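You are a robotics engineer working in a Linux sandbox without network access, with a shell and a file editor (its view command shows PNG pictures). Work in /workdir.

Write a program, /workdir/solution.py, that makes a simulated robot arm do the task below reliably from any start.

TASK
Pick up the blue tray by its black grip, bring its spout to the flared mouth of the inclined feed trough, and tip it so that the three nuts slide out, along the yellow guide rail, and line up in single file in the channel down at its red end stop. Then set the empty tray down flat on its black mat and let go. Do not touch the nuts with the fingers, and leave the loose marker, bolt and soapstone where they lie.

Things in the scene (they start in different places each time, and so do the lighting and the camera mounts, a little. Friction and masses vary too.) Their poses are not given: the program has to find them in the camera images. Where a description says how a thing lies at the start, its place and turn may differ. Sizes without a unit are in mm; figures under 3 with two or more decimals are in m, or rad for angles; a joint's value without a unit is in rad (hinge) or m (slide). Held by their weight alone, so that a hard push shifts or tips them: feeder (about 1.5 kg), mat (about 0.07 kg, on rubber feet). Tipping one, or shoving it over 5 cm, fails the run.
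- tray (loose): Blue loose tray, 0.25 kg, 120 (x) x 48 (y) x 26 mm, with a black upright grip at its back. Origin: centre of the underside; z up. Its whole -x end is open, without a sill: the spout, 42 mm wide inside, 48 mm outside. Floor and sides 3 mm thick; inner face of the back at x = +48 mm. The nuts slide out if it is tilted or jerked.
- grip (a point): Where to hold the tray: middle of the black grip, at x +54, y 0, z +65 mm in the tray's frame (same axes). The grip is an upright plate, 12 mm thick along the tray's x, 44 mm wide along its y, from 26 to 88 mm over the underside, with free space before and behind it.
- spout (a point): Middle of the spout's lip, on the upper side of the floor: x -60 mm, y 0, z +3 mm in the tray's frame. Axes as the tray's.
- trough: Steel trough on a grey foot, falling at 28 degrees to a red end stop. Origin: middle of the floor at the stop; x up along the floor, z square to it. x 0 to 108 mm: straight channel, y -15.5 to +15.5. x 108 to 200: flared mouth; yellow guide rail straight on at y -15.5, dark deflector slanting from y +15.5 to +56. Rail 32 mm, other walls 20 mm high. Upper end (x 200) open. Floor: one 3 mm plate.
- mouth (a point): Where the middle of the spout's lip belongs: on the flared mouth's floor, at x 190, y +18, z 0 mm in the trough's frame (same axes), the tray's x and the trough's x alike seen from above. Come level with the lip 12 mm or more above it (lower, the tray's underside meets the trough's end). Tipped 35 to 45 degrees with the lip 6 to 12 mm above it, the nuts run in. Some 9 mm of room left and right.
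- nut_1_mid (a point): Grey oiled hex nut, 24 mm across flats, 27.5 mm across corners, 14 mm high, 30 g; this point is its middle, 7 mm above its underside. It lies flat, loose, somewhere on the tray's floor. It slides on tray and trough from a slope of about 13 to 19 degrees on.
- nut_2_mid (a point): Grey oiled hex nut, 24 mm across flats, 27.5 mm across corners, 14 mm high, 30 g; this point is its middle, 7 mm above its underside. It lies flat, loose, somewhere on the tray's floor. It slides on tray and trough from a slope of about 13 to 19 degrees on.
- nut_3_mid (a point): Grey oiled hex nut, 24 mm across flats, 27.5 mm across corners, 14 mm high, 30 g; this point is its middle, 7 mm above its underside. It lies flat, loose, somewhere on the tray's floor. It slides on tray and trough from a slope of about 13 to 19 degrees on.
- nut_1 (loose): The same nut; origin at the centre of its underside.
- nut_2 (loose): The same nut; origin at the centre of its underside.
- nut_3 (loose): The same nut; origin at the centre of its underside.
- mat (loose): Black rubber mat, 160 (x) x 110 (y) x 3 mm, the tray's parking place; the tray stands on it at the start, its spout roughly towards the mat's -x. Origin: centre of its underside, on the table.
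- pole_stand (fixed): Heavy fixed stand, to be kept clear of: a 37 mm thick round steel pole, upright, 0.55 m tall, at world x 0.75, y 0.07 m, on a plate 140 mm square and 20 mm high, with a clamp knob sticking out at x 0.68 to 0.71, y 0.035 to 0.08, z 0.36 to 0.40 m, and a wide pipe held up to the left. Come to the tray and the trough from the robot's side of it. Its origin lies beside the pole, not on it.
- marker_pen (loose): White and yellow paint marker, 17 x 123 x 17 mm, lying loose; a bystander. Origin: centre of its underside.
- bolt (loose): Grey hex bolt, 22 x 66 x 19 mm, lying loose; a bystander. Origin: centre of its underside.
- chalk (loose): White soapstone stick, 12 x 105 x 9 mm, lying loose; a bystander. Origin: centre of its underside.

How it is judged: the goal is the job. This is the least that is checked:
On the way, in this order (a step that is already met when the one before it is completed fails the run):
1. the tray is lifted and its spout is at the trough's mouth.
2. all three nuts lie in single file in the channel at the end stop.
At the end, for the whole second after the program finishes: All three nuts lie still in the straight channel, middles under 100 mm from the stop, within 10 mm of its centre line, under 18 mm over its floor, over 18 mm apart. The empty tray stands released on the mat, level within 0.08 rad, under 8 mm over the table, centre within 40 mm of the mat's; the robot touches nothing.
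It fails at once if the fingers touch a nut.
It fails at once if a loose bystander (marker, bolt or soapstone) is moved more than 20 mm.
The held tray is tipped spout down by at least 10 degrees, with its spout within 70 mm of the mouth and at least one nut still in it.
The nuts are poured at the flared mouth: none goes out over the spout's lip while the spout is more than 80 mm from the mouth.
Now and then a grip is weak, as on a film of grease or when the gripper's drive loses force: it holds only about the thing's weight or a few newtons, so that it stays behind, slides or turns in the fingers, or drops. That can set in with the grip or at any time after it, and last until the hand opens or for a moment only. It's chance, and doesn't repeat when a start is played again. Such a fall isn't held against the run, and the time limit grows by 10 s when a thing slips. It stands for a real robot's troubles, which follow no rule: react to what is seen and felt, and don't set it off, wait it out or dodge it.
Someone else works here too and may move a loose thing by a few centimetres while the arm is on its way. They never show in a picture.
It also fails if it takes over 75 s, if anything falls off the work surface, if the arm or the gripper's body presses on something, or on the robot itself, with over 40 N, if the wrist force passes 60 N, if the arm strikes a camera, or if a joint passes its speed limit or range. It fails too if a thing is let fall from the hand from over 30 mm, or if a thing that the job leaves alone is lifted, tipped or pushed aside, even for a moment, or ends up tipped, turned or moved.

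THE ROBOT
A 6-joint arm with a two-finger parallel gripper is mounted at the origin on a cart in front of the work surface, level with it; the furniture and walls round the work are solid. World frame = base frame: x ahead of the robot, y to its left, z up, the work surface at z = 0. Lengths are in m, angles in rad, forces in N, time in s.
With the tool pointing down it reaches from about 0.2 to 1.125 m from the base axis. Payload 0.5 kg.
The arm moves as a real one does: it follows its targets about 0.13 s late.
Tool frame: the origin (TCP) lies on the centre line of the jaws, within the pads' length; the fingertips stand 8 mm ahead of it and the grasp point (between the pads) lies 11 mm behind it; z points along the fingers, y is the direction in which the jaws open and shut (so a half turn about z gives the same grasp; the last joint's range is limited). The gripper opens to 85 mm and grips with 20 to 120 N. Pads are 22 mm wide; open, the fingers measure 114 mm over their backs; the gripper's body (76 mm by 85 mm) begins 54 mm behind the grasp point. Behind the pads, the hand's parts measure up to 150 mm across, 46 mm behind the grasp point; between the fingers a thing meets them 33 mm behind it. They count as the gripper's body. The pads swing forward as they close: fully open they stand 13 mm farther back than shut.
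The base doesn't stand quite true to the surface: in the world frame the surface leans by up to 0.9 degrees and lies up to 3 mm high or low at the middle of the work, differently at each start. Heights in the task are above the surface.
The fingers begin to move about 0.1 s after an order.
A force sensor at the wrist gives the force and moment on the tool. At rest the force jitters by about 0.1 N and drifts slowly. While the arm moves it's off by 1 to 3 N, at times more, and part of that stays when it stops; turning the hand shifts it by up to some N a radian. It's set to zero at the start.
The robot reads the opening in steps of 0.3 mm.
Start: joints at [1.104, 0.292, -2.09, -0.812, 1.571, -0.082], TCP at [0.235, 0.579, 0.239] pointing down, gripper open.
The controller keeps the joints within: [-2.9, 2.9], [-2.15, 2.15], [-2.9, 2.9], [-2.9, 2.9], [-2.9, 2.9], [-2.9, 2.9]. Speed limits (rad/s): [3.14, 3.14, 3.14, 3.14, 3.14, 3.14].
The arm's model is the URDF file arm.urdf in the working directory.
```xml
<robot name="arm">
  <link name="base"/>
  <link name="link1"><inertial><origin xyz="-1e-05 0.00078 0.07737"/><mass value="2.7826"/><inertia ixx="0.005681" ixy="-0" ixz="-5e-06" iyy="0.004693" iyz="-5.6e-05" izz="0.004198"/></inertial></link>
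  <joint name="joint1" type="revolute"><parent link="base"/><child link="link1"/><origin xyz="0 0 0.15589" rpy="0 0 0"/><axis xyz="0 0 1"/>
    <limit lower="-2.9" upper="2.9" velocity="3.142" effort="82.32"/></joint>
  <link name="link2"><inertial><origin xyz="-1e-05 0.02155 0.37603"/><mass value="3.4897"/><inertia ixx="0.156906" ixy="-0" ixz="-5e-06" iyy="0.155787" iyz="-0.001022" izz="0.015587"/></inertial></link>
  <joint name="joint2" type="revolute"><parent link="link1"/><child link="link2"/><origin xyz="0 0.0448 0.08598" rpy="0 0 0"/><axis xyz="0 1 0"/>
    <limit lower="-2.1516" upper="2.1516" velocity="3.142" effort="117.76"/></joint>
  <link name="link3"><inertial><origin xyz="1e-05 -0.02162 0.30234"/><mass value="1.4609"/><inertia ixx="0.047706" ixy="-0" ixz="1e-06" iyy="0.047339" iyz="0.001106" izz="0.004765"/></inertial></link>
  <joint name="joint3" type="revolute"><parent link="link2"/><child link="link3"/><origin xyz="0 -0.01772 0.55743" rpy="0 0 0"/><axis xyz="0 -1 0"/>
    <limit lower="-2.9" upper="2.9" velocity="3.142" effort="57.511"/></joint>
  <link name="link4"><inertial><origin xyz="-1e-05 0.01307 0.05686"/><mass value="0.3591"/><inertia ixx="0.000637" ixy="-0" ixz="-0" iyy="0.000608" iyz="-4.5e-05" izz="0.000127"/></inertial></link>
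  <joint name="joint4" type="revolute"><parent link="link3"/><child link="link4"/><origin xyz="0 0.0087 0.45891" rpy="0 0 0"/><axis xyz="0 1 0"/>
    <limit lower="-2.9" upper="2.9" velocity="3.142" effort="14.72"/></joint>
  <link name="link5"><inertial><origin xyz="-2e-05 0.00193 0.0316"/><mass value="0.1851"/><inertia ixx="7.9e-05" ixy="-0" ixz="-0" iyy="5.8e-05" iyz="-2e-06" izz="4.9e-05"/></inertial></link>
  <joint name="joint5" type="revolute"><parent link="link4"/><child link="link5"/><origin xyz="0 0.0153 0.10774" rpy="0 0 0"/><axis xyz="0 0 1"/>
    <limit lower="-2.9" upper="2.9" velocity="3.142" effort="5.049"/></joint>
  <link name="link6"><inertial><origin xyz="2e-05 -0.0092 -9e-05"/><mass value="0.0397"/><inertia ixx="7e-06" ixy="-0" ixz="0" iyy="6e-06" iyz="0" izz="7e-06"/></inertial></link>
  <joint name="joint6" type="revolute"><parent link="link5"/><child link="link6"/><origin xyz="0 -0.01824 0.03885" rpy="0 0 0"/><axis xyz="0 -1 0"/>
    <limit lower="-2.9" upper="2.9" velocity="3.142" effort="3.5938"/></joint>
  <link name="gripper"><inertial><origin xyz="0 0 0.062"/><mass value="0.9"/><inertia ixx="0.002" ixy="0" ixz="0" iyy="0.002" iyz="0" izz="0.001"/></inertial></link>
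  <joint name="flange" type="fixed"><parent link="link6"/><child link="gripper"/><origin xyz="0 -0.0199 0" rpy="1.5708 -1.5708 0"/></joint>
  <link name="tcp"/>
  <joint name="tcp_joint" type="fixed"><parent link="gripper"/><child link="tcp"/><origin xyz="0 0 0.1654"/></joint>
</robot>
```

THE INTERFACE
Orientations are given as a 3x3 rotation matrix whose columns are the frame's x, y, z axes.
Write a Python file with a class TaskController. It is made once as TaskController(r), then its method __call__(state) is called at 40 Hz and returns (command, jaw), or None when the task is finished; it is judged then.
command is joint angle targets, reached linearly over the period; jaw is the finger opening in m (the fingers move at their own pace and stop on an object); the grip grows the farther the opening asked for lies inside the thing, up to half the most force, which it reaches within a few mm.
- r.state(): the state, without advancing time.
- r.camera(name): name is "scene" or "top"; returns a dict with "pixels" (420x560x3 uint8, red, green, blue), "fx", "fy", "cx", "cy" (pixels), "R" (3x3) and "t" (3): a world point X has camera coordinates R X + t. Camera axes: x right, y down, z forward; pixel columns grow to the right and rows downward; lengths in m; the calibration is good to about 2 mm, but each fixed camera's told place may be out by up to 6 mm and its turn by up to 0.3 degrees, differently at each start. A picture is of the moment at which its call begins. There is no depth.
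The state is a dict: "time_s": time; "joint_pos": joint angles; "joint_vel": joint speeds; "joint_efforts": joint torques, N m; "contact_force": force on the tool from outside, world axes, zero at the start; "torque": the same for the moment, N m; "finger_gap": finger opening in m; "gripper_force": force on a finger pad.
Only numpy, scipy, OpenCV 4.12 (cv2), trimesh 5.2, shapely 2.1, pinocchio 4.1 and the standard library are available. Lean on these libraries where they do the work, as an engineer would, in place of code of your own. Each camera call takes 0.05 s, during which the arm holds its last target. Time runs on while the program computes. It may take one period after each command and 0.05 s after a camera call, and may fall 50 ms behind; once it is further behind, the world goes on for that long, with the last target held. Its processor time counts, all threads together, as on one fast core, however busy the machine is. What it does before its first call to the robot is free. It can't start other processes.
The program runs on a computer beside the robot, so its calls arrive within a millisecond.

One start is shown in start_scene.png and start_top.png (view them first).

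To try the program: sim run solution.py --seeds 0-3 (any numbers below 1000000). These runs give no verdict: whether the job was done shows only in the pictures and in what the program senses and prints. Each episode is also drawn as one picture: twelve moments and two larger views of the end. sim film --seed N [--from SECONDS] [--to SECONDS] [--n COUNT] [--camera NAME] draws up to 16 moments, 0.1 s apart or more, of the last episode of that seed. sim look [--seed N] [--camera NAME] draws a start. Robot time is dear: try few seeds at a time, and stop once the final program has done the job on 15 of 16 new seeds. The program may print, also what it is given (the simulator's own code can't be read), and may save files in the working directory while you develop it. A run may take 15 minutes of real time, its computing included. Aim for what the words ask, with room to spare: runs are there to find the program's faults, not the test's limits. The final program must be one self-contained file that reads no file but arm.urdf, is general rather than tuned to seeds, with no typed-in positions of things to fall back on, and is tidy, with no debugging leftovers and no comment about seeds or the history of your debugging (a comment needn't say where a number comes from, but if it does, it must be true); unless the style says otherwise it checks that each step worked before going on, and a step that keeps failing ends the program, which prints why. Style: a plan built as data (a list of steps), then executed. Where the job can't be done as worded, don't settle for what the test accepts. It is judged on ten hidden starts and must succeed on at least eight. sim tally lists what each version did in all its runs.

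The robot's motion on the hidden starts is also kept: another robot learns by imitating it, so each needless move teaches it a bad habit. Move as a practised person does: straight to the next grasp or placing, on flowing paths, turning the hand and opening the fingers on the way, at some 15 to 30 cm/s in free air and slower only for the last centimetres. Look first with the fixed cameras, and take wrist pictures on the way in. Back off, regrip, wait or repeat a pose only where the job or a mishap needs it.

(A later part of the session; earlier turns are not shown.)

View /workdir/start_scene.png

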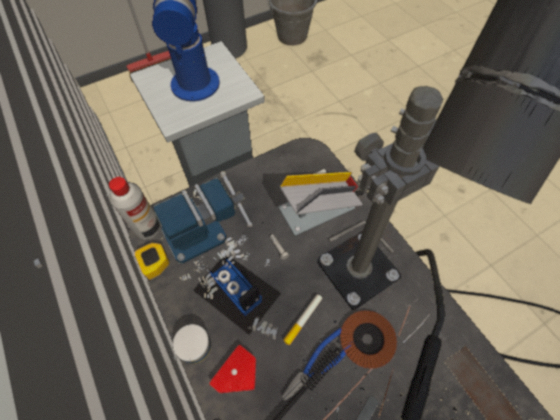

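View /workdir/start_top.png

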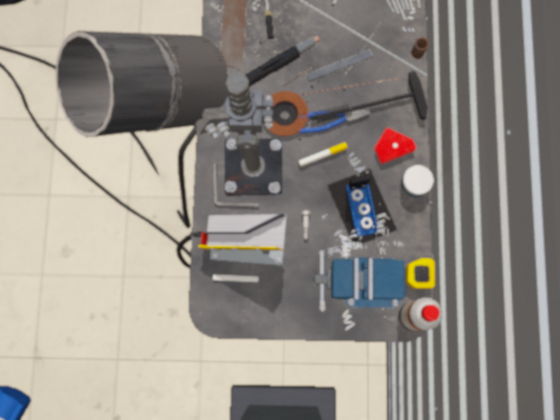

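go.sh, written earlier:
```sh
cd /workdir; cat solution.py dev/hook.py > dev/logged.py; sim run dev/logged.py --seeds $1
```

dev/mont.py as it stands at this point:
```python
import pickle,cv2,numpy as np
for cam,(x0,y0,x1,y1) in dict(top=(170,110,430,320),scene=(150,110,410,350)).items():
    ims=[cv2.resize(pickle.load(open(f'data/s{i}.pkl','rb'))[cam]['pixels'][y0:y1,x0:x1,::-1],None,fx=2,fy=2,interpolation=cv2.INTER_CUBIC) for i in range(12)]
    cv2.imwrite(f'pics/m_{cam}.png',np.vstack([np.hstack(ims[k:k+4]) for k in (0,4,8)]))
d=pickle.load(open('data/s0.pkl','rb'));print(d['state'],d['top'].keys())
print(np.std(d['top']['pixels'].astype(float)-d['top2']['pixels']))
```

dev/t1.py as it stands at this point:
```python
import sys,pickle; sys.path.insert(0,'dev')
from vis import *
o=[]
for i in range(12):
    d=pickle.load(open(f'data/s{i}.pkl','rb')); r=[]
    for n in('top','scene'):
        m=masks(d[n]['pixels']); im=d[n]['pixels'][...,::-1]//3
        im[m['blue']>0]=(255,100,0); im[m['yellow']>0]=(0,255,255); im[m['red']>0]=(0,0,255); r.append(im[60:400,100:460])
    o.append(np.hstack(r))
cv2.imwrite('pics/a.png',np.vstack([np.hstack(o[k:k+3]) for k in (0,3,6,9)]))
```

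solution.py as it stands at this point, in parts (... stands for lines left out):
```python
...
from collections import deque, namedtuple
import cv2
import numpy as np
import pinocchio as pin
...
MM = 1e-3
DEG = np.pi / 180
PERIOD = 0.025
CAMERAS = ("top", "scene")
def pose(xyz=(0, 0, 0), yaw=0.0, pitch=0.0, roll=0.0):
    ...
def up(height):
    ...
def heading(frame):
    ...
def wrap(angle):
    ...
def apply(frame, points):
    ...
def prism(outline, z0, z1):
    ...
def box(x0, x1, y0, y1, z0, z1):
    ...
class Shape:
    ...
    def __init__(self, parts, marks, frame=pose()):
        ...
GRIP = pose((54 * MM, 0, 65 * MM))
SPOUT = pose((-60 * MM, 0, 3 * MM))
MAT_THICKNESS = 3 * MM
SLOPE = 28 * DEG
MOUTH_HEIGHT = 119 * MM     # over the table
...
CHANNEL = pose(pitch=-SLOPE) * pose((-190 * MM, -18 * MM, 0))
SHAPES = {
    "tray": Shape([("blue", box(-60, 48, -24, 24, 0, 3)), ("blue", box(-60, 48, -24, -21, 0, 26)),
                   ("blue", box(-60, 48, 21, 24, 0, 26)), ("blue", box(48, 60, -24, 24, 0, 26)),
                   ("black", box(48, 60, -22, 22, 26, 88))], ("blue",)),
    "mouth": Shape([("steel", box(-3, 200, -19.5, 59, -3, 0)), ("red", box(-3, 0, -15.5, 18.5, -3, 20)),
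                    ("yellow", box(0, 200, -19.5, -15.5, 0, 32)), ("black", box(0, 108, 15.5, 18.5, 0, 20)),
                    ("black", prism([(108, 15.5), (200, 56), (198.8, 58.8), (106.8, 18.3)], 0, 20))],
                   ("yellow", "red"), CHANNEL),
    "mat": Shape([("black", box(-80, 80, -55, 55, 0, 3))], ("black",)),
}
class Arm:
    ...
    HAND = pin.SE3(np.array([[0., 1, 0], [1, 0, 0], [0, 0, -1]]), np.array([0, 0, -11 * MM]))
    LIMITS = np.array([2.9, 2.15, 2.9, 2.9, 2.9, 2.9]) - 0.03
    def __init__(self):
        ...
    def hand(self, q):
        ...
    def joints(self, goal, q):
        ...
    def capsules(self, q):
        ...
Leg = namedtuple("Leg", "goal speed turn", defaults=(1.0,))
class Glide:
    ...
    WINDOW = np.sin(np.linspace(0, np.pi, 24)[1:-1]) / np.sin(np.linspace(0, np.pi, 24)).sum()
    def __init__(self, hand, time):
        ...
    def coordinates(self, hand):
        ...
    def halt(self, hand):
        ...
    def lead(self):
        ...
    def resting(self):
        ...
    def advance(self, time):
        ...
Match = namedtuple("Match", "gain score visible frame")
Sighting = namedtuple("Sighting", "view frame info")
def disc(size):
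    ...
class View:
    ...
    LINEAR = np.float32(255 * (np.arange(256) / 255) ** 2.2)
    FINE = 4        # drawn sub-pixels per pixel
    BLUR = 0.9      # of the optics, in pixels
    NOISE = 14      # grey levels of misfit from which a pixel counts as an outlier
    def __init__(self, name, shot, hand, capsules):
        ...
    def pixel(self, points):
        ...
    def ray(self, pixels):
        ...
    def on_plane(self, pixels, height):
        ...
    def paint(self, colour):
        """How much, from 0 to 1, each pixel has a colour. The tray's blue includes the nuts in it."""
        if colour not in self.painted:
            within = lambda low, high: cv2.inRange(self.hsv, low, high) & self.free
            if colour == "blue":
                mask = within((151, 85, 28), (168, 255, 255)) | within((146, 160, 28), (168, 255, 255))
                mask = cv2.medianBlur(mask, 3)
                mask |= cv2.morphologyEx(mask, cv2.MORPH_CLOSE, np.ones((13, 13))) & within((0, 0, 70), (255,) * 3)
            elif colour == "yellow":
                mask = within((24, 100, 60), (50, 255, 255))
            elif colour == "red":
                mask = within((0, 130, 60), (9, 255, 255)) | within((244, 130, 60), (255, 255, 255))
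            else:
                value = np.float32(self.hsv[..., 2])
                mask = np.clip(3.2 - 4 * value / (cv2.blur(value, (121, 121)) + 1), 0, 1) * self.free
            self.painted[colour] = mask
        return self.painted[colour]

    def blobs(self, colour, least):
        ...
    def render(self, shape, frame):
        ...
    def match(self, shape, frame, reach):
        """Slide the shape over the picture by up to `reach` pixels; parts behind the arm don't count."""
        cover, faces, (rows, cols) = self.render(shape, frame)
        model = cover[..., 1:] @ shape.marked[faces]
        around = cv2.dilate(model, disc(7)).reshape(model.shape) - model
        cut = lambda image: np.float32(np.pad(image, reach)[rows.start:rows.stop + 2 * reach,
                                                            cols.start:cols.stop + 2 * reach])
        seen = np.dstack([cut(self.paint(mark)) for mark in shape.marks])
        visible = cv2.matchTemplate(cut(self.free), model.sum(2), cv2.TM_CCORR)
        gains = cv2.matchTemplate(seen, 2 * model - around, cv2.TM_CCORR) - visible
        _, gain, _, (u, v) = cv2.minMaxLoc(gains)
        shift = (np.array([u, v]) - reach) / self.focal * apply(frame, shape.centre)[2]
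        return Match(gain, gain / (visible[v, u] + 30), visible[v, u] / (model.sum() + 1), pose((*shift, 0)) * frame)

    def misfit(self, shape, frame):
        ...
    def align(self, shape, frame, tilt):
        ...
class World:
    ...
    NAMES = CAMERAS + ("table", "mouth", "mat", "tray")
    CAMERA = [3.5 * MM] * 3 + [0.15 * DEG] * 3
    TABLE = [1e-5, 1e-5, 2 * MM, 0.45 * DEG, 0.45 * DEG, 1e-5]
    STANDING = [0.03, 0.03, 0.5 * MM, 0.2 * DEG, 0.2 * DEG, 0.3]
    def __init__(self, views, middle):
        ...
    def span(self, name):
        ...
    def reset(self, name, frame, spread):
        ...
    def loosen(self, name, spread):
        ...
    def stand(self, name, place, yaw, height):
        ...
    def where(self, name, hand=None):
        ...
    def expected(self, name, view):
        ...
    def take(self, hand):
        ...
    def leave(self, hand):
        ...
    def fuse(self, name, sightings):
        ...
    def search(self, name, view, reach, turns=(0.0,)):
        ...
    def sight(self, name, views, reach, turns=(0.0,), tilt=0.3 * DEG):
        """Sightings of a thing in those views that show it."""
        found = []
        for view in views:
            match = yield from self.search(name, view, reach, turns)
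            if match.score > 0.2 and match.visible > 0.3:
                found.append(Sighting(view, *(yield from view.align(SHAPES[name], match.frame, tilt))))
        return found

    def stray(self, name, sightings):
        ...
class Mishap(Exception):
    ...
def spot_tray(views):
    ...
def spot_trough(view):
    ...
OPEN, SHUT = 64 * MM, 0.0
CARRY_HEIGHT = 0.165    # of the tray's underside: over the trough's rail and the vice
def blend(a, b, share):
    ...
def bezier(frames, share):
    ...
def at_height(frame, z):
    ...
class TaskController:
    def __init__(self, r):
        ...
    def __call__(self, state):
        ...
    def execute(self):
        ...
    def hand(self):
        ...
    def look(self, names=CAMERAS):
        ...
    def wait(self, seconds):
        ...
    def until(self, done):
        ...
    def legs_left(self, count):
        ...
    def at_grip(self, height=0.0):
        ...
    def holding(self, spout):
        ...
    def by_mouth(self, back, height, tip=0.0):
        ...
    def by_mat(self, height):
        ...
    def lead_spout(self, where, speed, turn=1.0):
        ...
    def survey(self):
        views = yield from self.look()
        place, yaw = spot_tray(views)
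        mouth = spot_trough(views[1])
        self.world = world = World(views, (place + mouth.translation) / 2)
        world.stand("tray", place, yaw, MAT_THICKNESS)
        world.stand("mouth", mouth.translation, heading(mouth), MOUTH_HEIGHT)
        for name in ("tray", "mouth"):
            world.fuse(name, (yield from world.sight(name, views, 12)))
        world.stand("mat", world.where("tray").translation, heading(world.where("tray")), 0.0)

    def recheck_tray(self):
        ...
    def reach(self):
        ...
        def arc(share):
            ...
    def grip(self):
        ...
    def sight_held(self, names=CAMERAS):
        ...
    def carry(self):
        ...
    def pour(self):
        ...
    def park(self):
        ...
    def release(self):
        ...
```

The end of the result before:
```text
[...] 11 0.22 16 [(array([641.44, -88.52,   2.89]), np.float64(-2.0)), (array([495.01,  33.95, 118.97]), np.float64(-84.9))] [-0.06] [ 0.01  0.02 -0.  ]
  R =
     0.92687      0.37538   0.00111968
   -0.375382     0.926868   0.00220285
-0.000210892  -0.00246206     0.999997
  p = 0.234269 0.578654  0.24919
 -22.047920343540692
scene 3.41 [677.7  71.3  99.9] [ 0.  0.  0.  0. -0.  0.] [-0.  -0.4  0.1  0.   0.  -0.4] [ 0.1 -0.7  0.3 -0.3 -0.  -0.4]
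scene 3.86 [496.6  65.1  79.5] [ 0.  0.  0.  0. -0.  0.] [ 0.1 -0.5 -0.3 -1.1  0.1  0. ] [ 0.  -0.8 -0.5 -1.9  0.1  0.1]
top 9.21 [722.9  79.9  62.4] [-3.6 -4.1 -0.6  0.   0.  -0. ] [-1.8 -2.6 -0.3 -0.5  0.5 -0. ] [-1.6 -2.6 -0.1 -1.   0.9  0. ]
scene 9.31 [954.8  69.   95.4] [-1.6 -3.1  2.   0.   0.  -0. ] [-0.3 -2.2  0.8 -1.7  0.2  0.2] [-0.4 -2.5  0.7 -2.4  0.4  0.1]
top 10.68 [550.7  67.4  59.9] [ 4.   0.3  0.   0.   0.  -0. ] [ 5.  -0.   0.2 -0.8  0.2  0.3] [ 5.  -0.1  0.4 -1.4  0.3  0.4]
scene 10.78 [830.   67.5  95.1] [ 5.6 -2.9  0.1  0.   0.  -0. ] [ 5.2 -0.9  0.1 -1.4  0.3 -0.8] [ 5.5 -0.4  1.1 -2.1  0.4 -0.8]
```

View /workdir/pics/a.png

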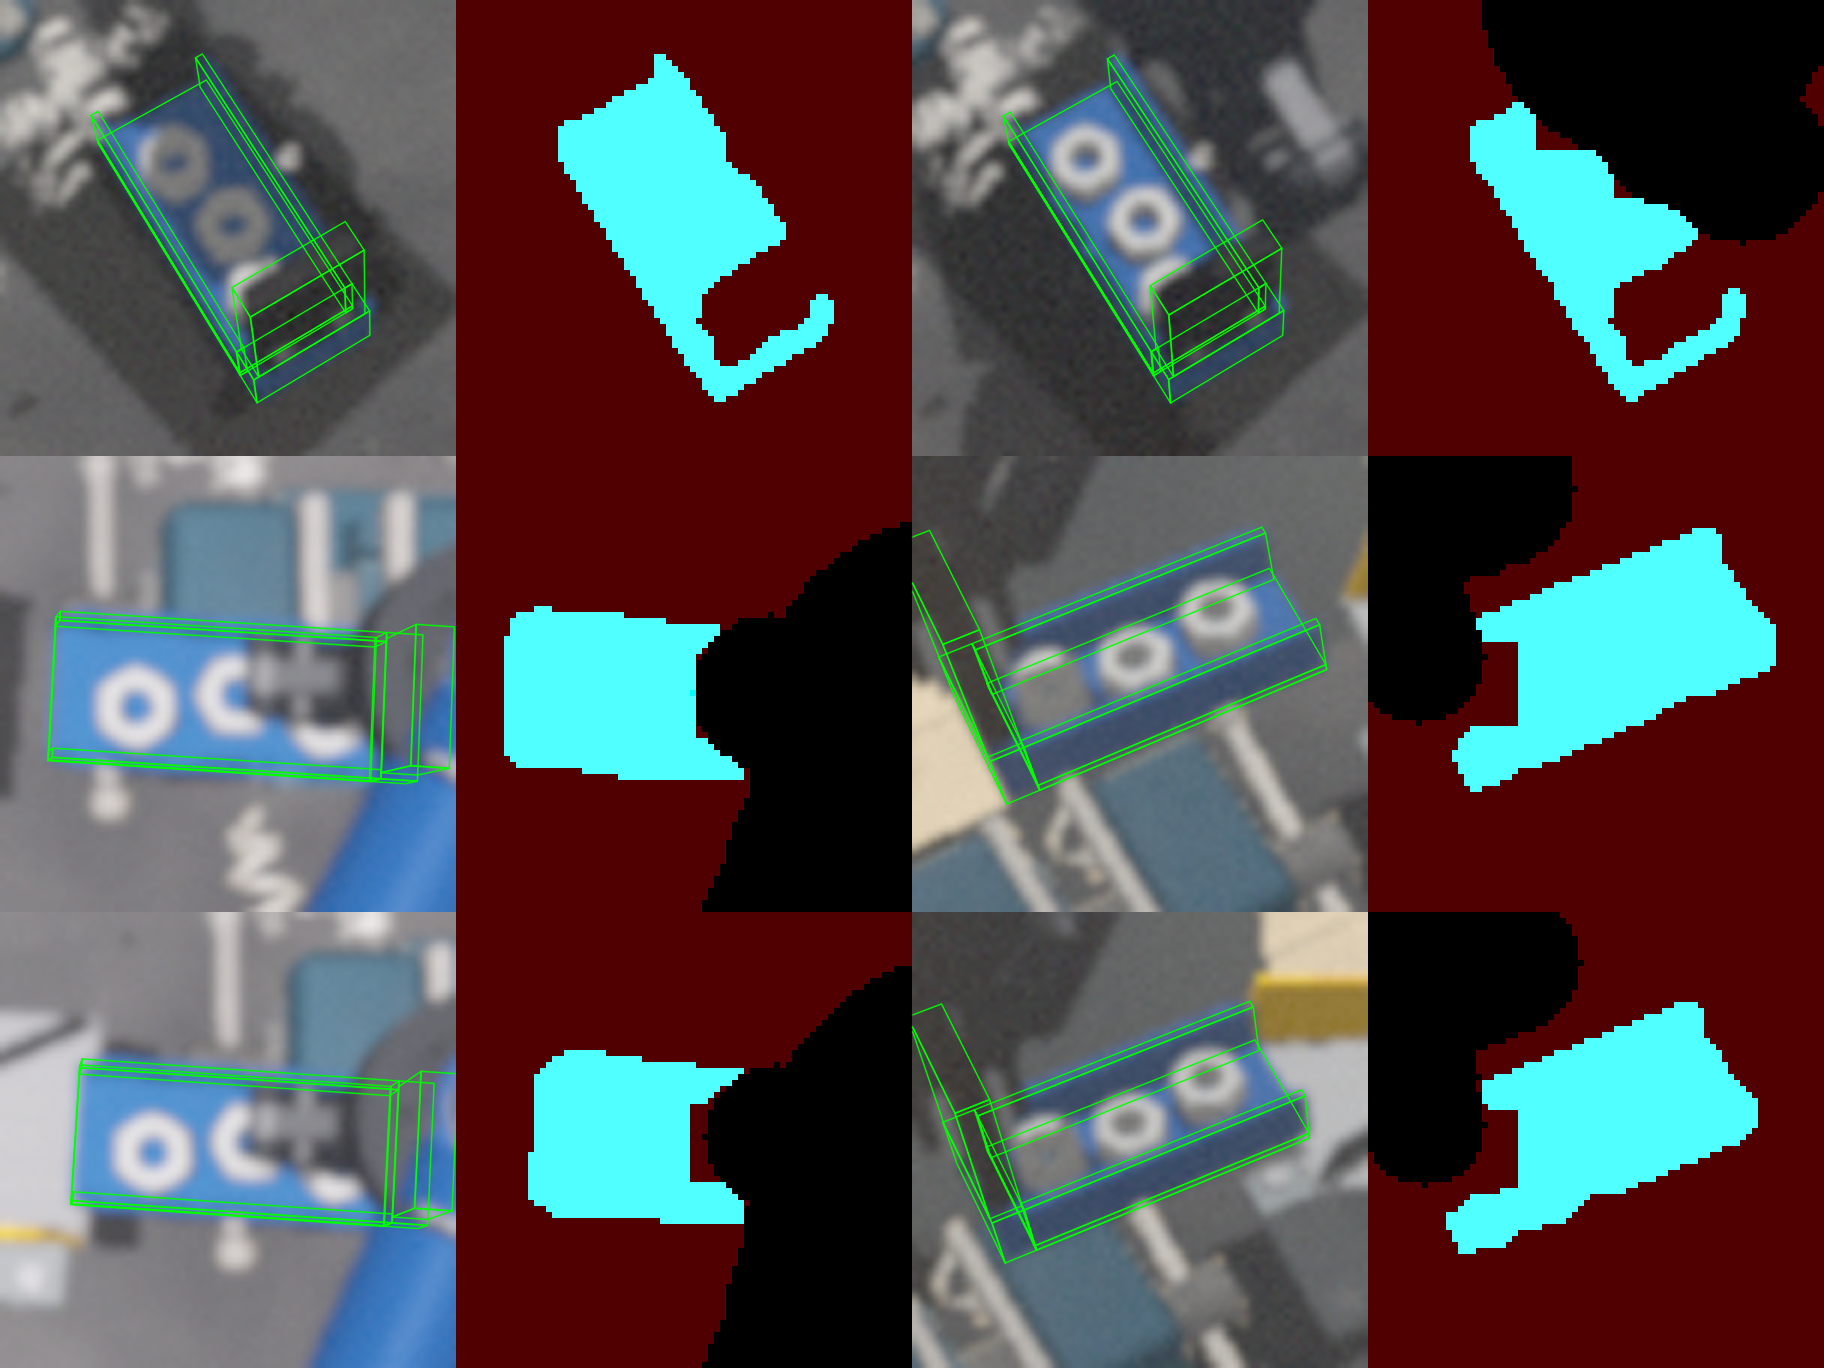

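```bash
cd /workdir; python3 - <<'E'
s=open('solution.py').read()
s=s.replace("around = cv2.dilate(model, disc(7)).reshape(model.shape) - model","around = (cv2.dilate(model, disc(9)) - cv2.dilate(model, disc(3))).reshape(model.shape)")
s=s.replace("mask = within((24, 100, 60), (50, 255, 255))","mask = within((24, 85, 60), (50, 255, 255))")
open('solution.py','w').write(s)
E
cat > dev/off2.py <<'E'
import sys,pickle,time; sys.path.insert(0,'.')
from solution import *
np.set_printoptions(precision=2,suppress=True,linewidth=200)
class R:
    def __init__(s,d): s.d=d
    def state(s): return s.d['state']
    def camera(s,n): return s.d[n]
o=World.search
def f(s,n,v,*a):
    m=yield from o(s,n,v,*a); print(' ',n,v.name[0],round(float(m.score),2),end=''); return m
World.search=f
ims=[]
for i in range(12):
    d=pickle.load(open(f'data/s{i}.pkl','rb')); c=TaskController(R(d)); list(c.survey()); w=c.world
    print('  ',i,w.where('mouth').translation*1e3,round(heading(w.where('mouth'))/DEG,1))
    ims.append(np.hstack([View(n,d[n],None,[]).paint('yellow')[60:340,150:420]*255 for n in CAMERAS]))
cv2.imwrite('pics/a.png',np.vstack([np.hstack(ims[k:k+3]) for k in (0,3,6,9)]))
E
python3 dev/off2.py
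```

View /workdir/pics/a.png

```text
  tray t 0.86  tray s 0.81  mouth t 0.19  mouth s 0.7   0 [447.85 -25.33 119.45] -93.5
  tray t 0.85  tray s 0.84  mouth t 0.44  mouth s 0.72   1 [539.04   6.43 118.7 ] -79.5
  tray t 0.81  tray s 0.79  mouth t 0.15  mouth s 0.66   2 [437.34  10.67 119.44] -92.3
  tray t 0.87  tray s 0.79  mouth t 0.2  mouth s 0.75   3 [520.06 -36.55 118.94] -93.4
  tray t 0.85  tray s 0.76  mouth t 0.31  mouth s 0.67   4 [508.04 -36.9  119.96] -93.3
  tray t 0.85  tray s 0.87  mouth t 0.16  mouth s 0.65   5 [442.52  10.83 119.04] -90.7
  tray t 0.82  tray s 0.75  mouth t 0.05  mouth s 0.69   6 [492.17 -47.7  119.01] -87.7
  tray t 0.85  tray s 0.85  mouth t 0.33  mouth s 0.66   7 [526.8  -20.25 118.89] -90.3
  tray t 0.82  tray s 0.74  mouth t 0.08  mouth s 0.65   8 [513.98 -51.62 118.78] -80.3
  tray t 0.86  tray s 0.8  mouth t 0.36  mouth s 0.7   9 [559.54   3.85 119.59] -81.1
  tray t 0.85  tray s 0.83  mouth t 0.29  mouth s 0.69   10 [484.86  35.82 119.32] -77.9
  tray t 0.83  tray s 0.79  mouth t 0.22  mouth s 0.69   11 [490.73  36.83 117.72] -85.0
```

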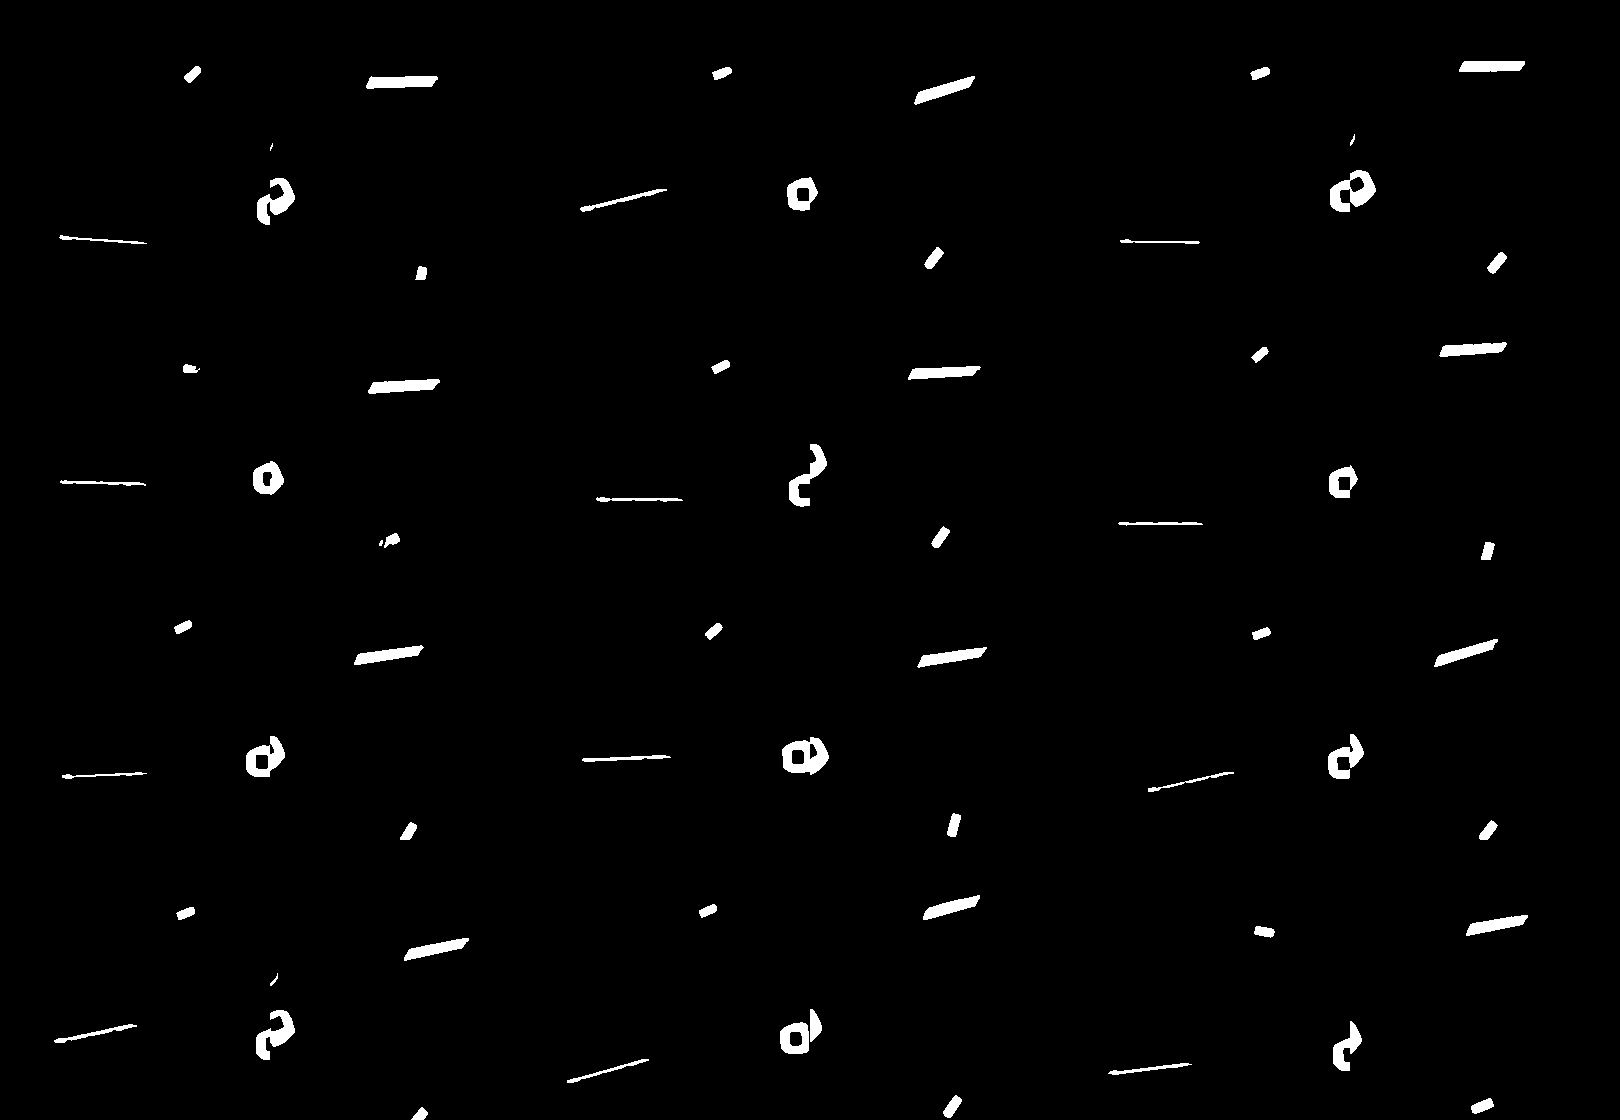

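```bash
cd /workdir; python3 - <<'E'
s=open('solution.py').read()
s=s.replace("model = cover[..., 1:] @ shape.marked[faces]\n        around","model = np.clip(4 * (cover[..., 1:] @ shape.marked[faces]) - 1.5, 0, 1)\n        around")
s=s.replace('''world.sight(name, views, 12)))''','''world.sight(name, views, 12, (-0.025, 0.0, 0.025))))''')
s=s.replace("match.score > 0.2 and","match.score > 0.1 and")
open('solution.py','w').write(s)
E
python3 dev/off2.py; bash dev/go.sh 1-5
```

```text
  tray t 0.89  tray s 0.89  mouth t 0.46  mouth s 0.81   0 [450.43 -27.03 120.37] -94.1
  tray t 0.88  tray s 0.9  mouth t 0.71  mouth s 0.89   1 [539.28   6.41 118.76] -79.6
  tray t 0.83  tray s 0.87  mouth t 0.39  mouth s 0.8   2 [434.09  13.65 118.61] -92.7
  tray t 0.91  tray s 0.85  mouth t 0.42  mouth s 0.9   3 [514.39 -32.81 117.36] -93.9
  tray t 0.88  tray s 0.82  mouth t 0.59  mouth s 0.82   4 [508.05 -36.99 119.99] -93.2
  tray t 0.89  tray s 0.93  mouth t 0.59  mouth s 0.77   5 [442.47   9.28 119.47] -91.8
  tray t 0.88  tray s 0.83  mouth t 0.3  mouth s 0.85   6 [494.11 -47.35 119.63] -87.7
  tray t 0.88  tray s 0.93  mouth t 0.56  mouth s 0.82   7 [526.81 -20.23 118.88] -90.3
  tray t 0.84  tray s 0.79  mouth t 0.38  mouth s 0.8   8 [510.19 -50.03 117.86] -80.6
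  tray t 0.89  tray s 0.87  mouth t 0.63  mouth s 0.86   9 [559.48   3.96 119.62] -81.2
  tray t 0.89  tray s 0.9  mouth t 0.58  mouth s 0.84   10 [484.82  35.91 119.32] -77.9
  tray t 0.86  tray s 0.83  mouth t 0.47  mouth s 0.86   11 [490.5   36.95 117.71] -85.1
seed 1: ran (18.13 s, 0.13 s of it while the program computed)
  peaks (forces smoothed over 0.04 s; joint_speed as a share of its limit): {'wrist_N': 5.75, 'joint_speed': 0.44}
  printed:
    survey 0.0
    reach 0.83
    recheck 2.98 1 0.0004836387770562722
    recheck 3.56 1 0.0005463816563348768
    recheck 3.93 1 0.0005295930479380409
    recheck 4.31 1 0.00041631489400141905
    grip 5.11
    carry 5.58
    held 2 0.0031762553841354004
    pour 9.18
    held 2 0.004965286121233403
    mat top [1.21136e+03 9.30000e-01 3.90000e-01] [-0.004 -0.009  0.    -0.     0.    -0.1  ]
    mat scene [2.63713e+03 8.10000e-01 1.00000e+00] [-0.    -0.008 -0.003  0.    -0.    -0.1  ]
    held 1 0.001176107536778375
    park 11.83
    down at 0.38338179098003355
    release 15.03
    recheck 16.73 1 0.002221375979094322
    log 7499b5
seed 2: ran (18.3 s, 0.12 s of it while the program computed)
  peaks (forces smoothed over 0.04 s; joint_speed as a share of its limit): {'wrist_N': 10.17, 'joint_speed': 0.38}
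  printed:
    survey 0.0
    reach 0.82
    recheck 3.17 1 0.000986133208111856
    recheck 3.75 1 0.0011117873549670479
    recheck 4.15 1 0.0009056022165407934
    recheck 4.53 1 0.0026295019947813855
    grip 5.3
    carry 5.78
    held 2 0.004626090655178613
    pour 9.2
    held 2 0.0012469810456531892
    mat top [1.84257e+03 5.90000e-01 1.00000e+00] [ 0.005 -0.005  0.     0.     0.     0.1  ]
    mat scene [2.16035e+03 6.70000e-01 1.00000e+00] [ 0.006 -0.005 -0.003  0.     0.     0.1  ]
    held 1 0.002427354319262715
    park 11.85
    down at -0.2489892746741218
    release 14.93
    recheck 16.62 1 0.004539724964155027
    the tray has been moved 0.004539724964155027
    log 26d616
seed 3: ran (18.57 s, 0.12 s of it while the program computed)
  peaks (forces smoothed over 0.04 s; joint_speed as a share of its limit): {'wrist_N': 8.36, 'joint_speed': 0.47}; upsets: ['feeder was moved 25 mm at 2.6 s']
  printed:
    survey 0.0
    reach 0.82
    recheck 3.2 1 0.001063839697732232
    recheck 3.8 1 0.0010371680643268004
    recheck 4.17 1 0.0013916754414287213
    recheck 4.55 1 0.003062126523935509
    grip 5.35
    carry 5.83
    held 2 0.002176900861802325
    pour 9.35
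    held 2 0.004112149766422714
    mat top [1.64914e+03 7.60000e-01 6.80000e-01] [-0.007 -0.007 -0.001  0.    -0.     0.   ]
    mat scene [1.96734e+03 5.70000e-01 1.00000e+00] [-0.002 -0.007 -0.001 -0.     0.    -0.   ]
    held 1 0.0023057433264166236
    park 12.03
    down at 0.15132390863413503
    release 15.2
    recheck 16.9 1 0.005628763109990637
    the tray has been moved 0.005628763109990637
    log f6267e
seed 4: ran (9.77 s, 0.09 s of it while the program computed)
  peaks (forces smoothed over 0.04 s; joint_speed as a share of its limit): {'wrist_N': 8.24, 'joint_speed': 0.3}
  printed:
    survey 0.0
    reach 0.79
    recheck 3.12 1 0.0003808506148132684
    recheck 3.72 1 0.0003424957849971314
    recheck 4.09 1 0.00198542098692234
    recheck 4.47 1 0.0026240578973745336
    grip 5.24
    carry 5.72
    held 0 0.0
    Traceback (most recent call last):
      File "/workdir/dev/logged.py", line 695, in __call__
        try: o=super().__call__(st)
               ~~~~~~~~~~~~~~~~^^^^
      File "/workdir/dev/logged.py", line 506, in __call__
        if next(self.job, "done") == "done":
           ~~~~^^^^^^^^^^^^^^^^^^
      File "/workdir/dev/logged.py", line 516, in execute
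        yield from step()
      File "/workdir/dev/logged.py", line 634, in carry
        yield from self.sight_held()
      File "/workdir/dev/logged.py", line 620, in sight_held
        world.fuse("tray", seen)
        ~~~~~~~~~~^^^^^^^^^^^^^^
      File "/workdir/dev/logged.py", line 687, in _f
        r=_fuse(s,name,sg); _fl.append((_cur[0],name,s.held,inn,b,{k:v.homogeneous.copy() for k,v in s.frames.items()},np.sqrt(np.diag(s.cov)))); return r
      File "/workdir/dev/logged.py", line 400, in fuse
        change = self.cov @ pull
                 ~~~~~~~~~^~~~~~
    ValueError: matmul: Input operand 1 does not have enough dimensions (has 0, gufunc core with signature (n?,k),(k,m?)->(n?,m?) requires 1)
    
    log fa23bb
seed 5: ran (19.48 s, 0.13 s of it while the program computed)
  peaks (forces smoothed over 0.04 s; joint_speed as a share of its limit): {'wrist_N': 9.34, 'joint_speed': 0.47}
  printed:
    survey 0.0
    reach 0.83
    recheck 3.08 1 0.0003638560120929002
    recheck 3.68 1 0.0003879278525010614
    recheck 4.06 1 0.00040182153531897574
    recheck 4.43 1 0.0006525754736993504
    grip 5.21
    carry 5.68
    held 2 0.004505733639102904
    pour 9.96
    held 2 0.004604097249392319
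    mat top [2.23344e+03 7.20000e-01 1.00000e+00] [-0.005 -0.002 -0.     0.     0.     0.1  ]
    mat scene [2.90913e+03 8.10000e-01 1.00000e+00] [-0.004 -0.001  0.     0.    -0.     0.1  ]
    held 1 0.0028212115631505484
    park 12.63
    down at -0.13717443217309278
    release 16.38
    recheck 18.08 1 0.003980108096651844
    log 08a4b9
seed 1 drawn, picture: /workdir/pics/film_18_1.png
seed 2 drawn, picture: /workdir/pics/film_18_2.png
seed 3 drawn, picture: /workdir/pics/film_18_3.png
seed 4 drawn, picture: /workdir/pics/film_18_4.png
seed 5 drawn, picture: /workdir/pics/film_18_5.png
5 run
```

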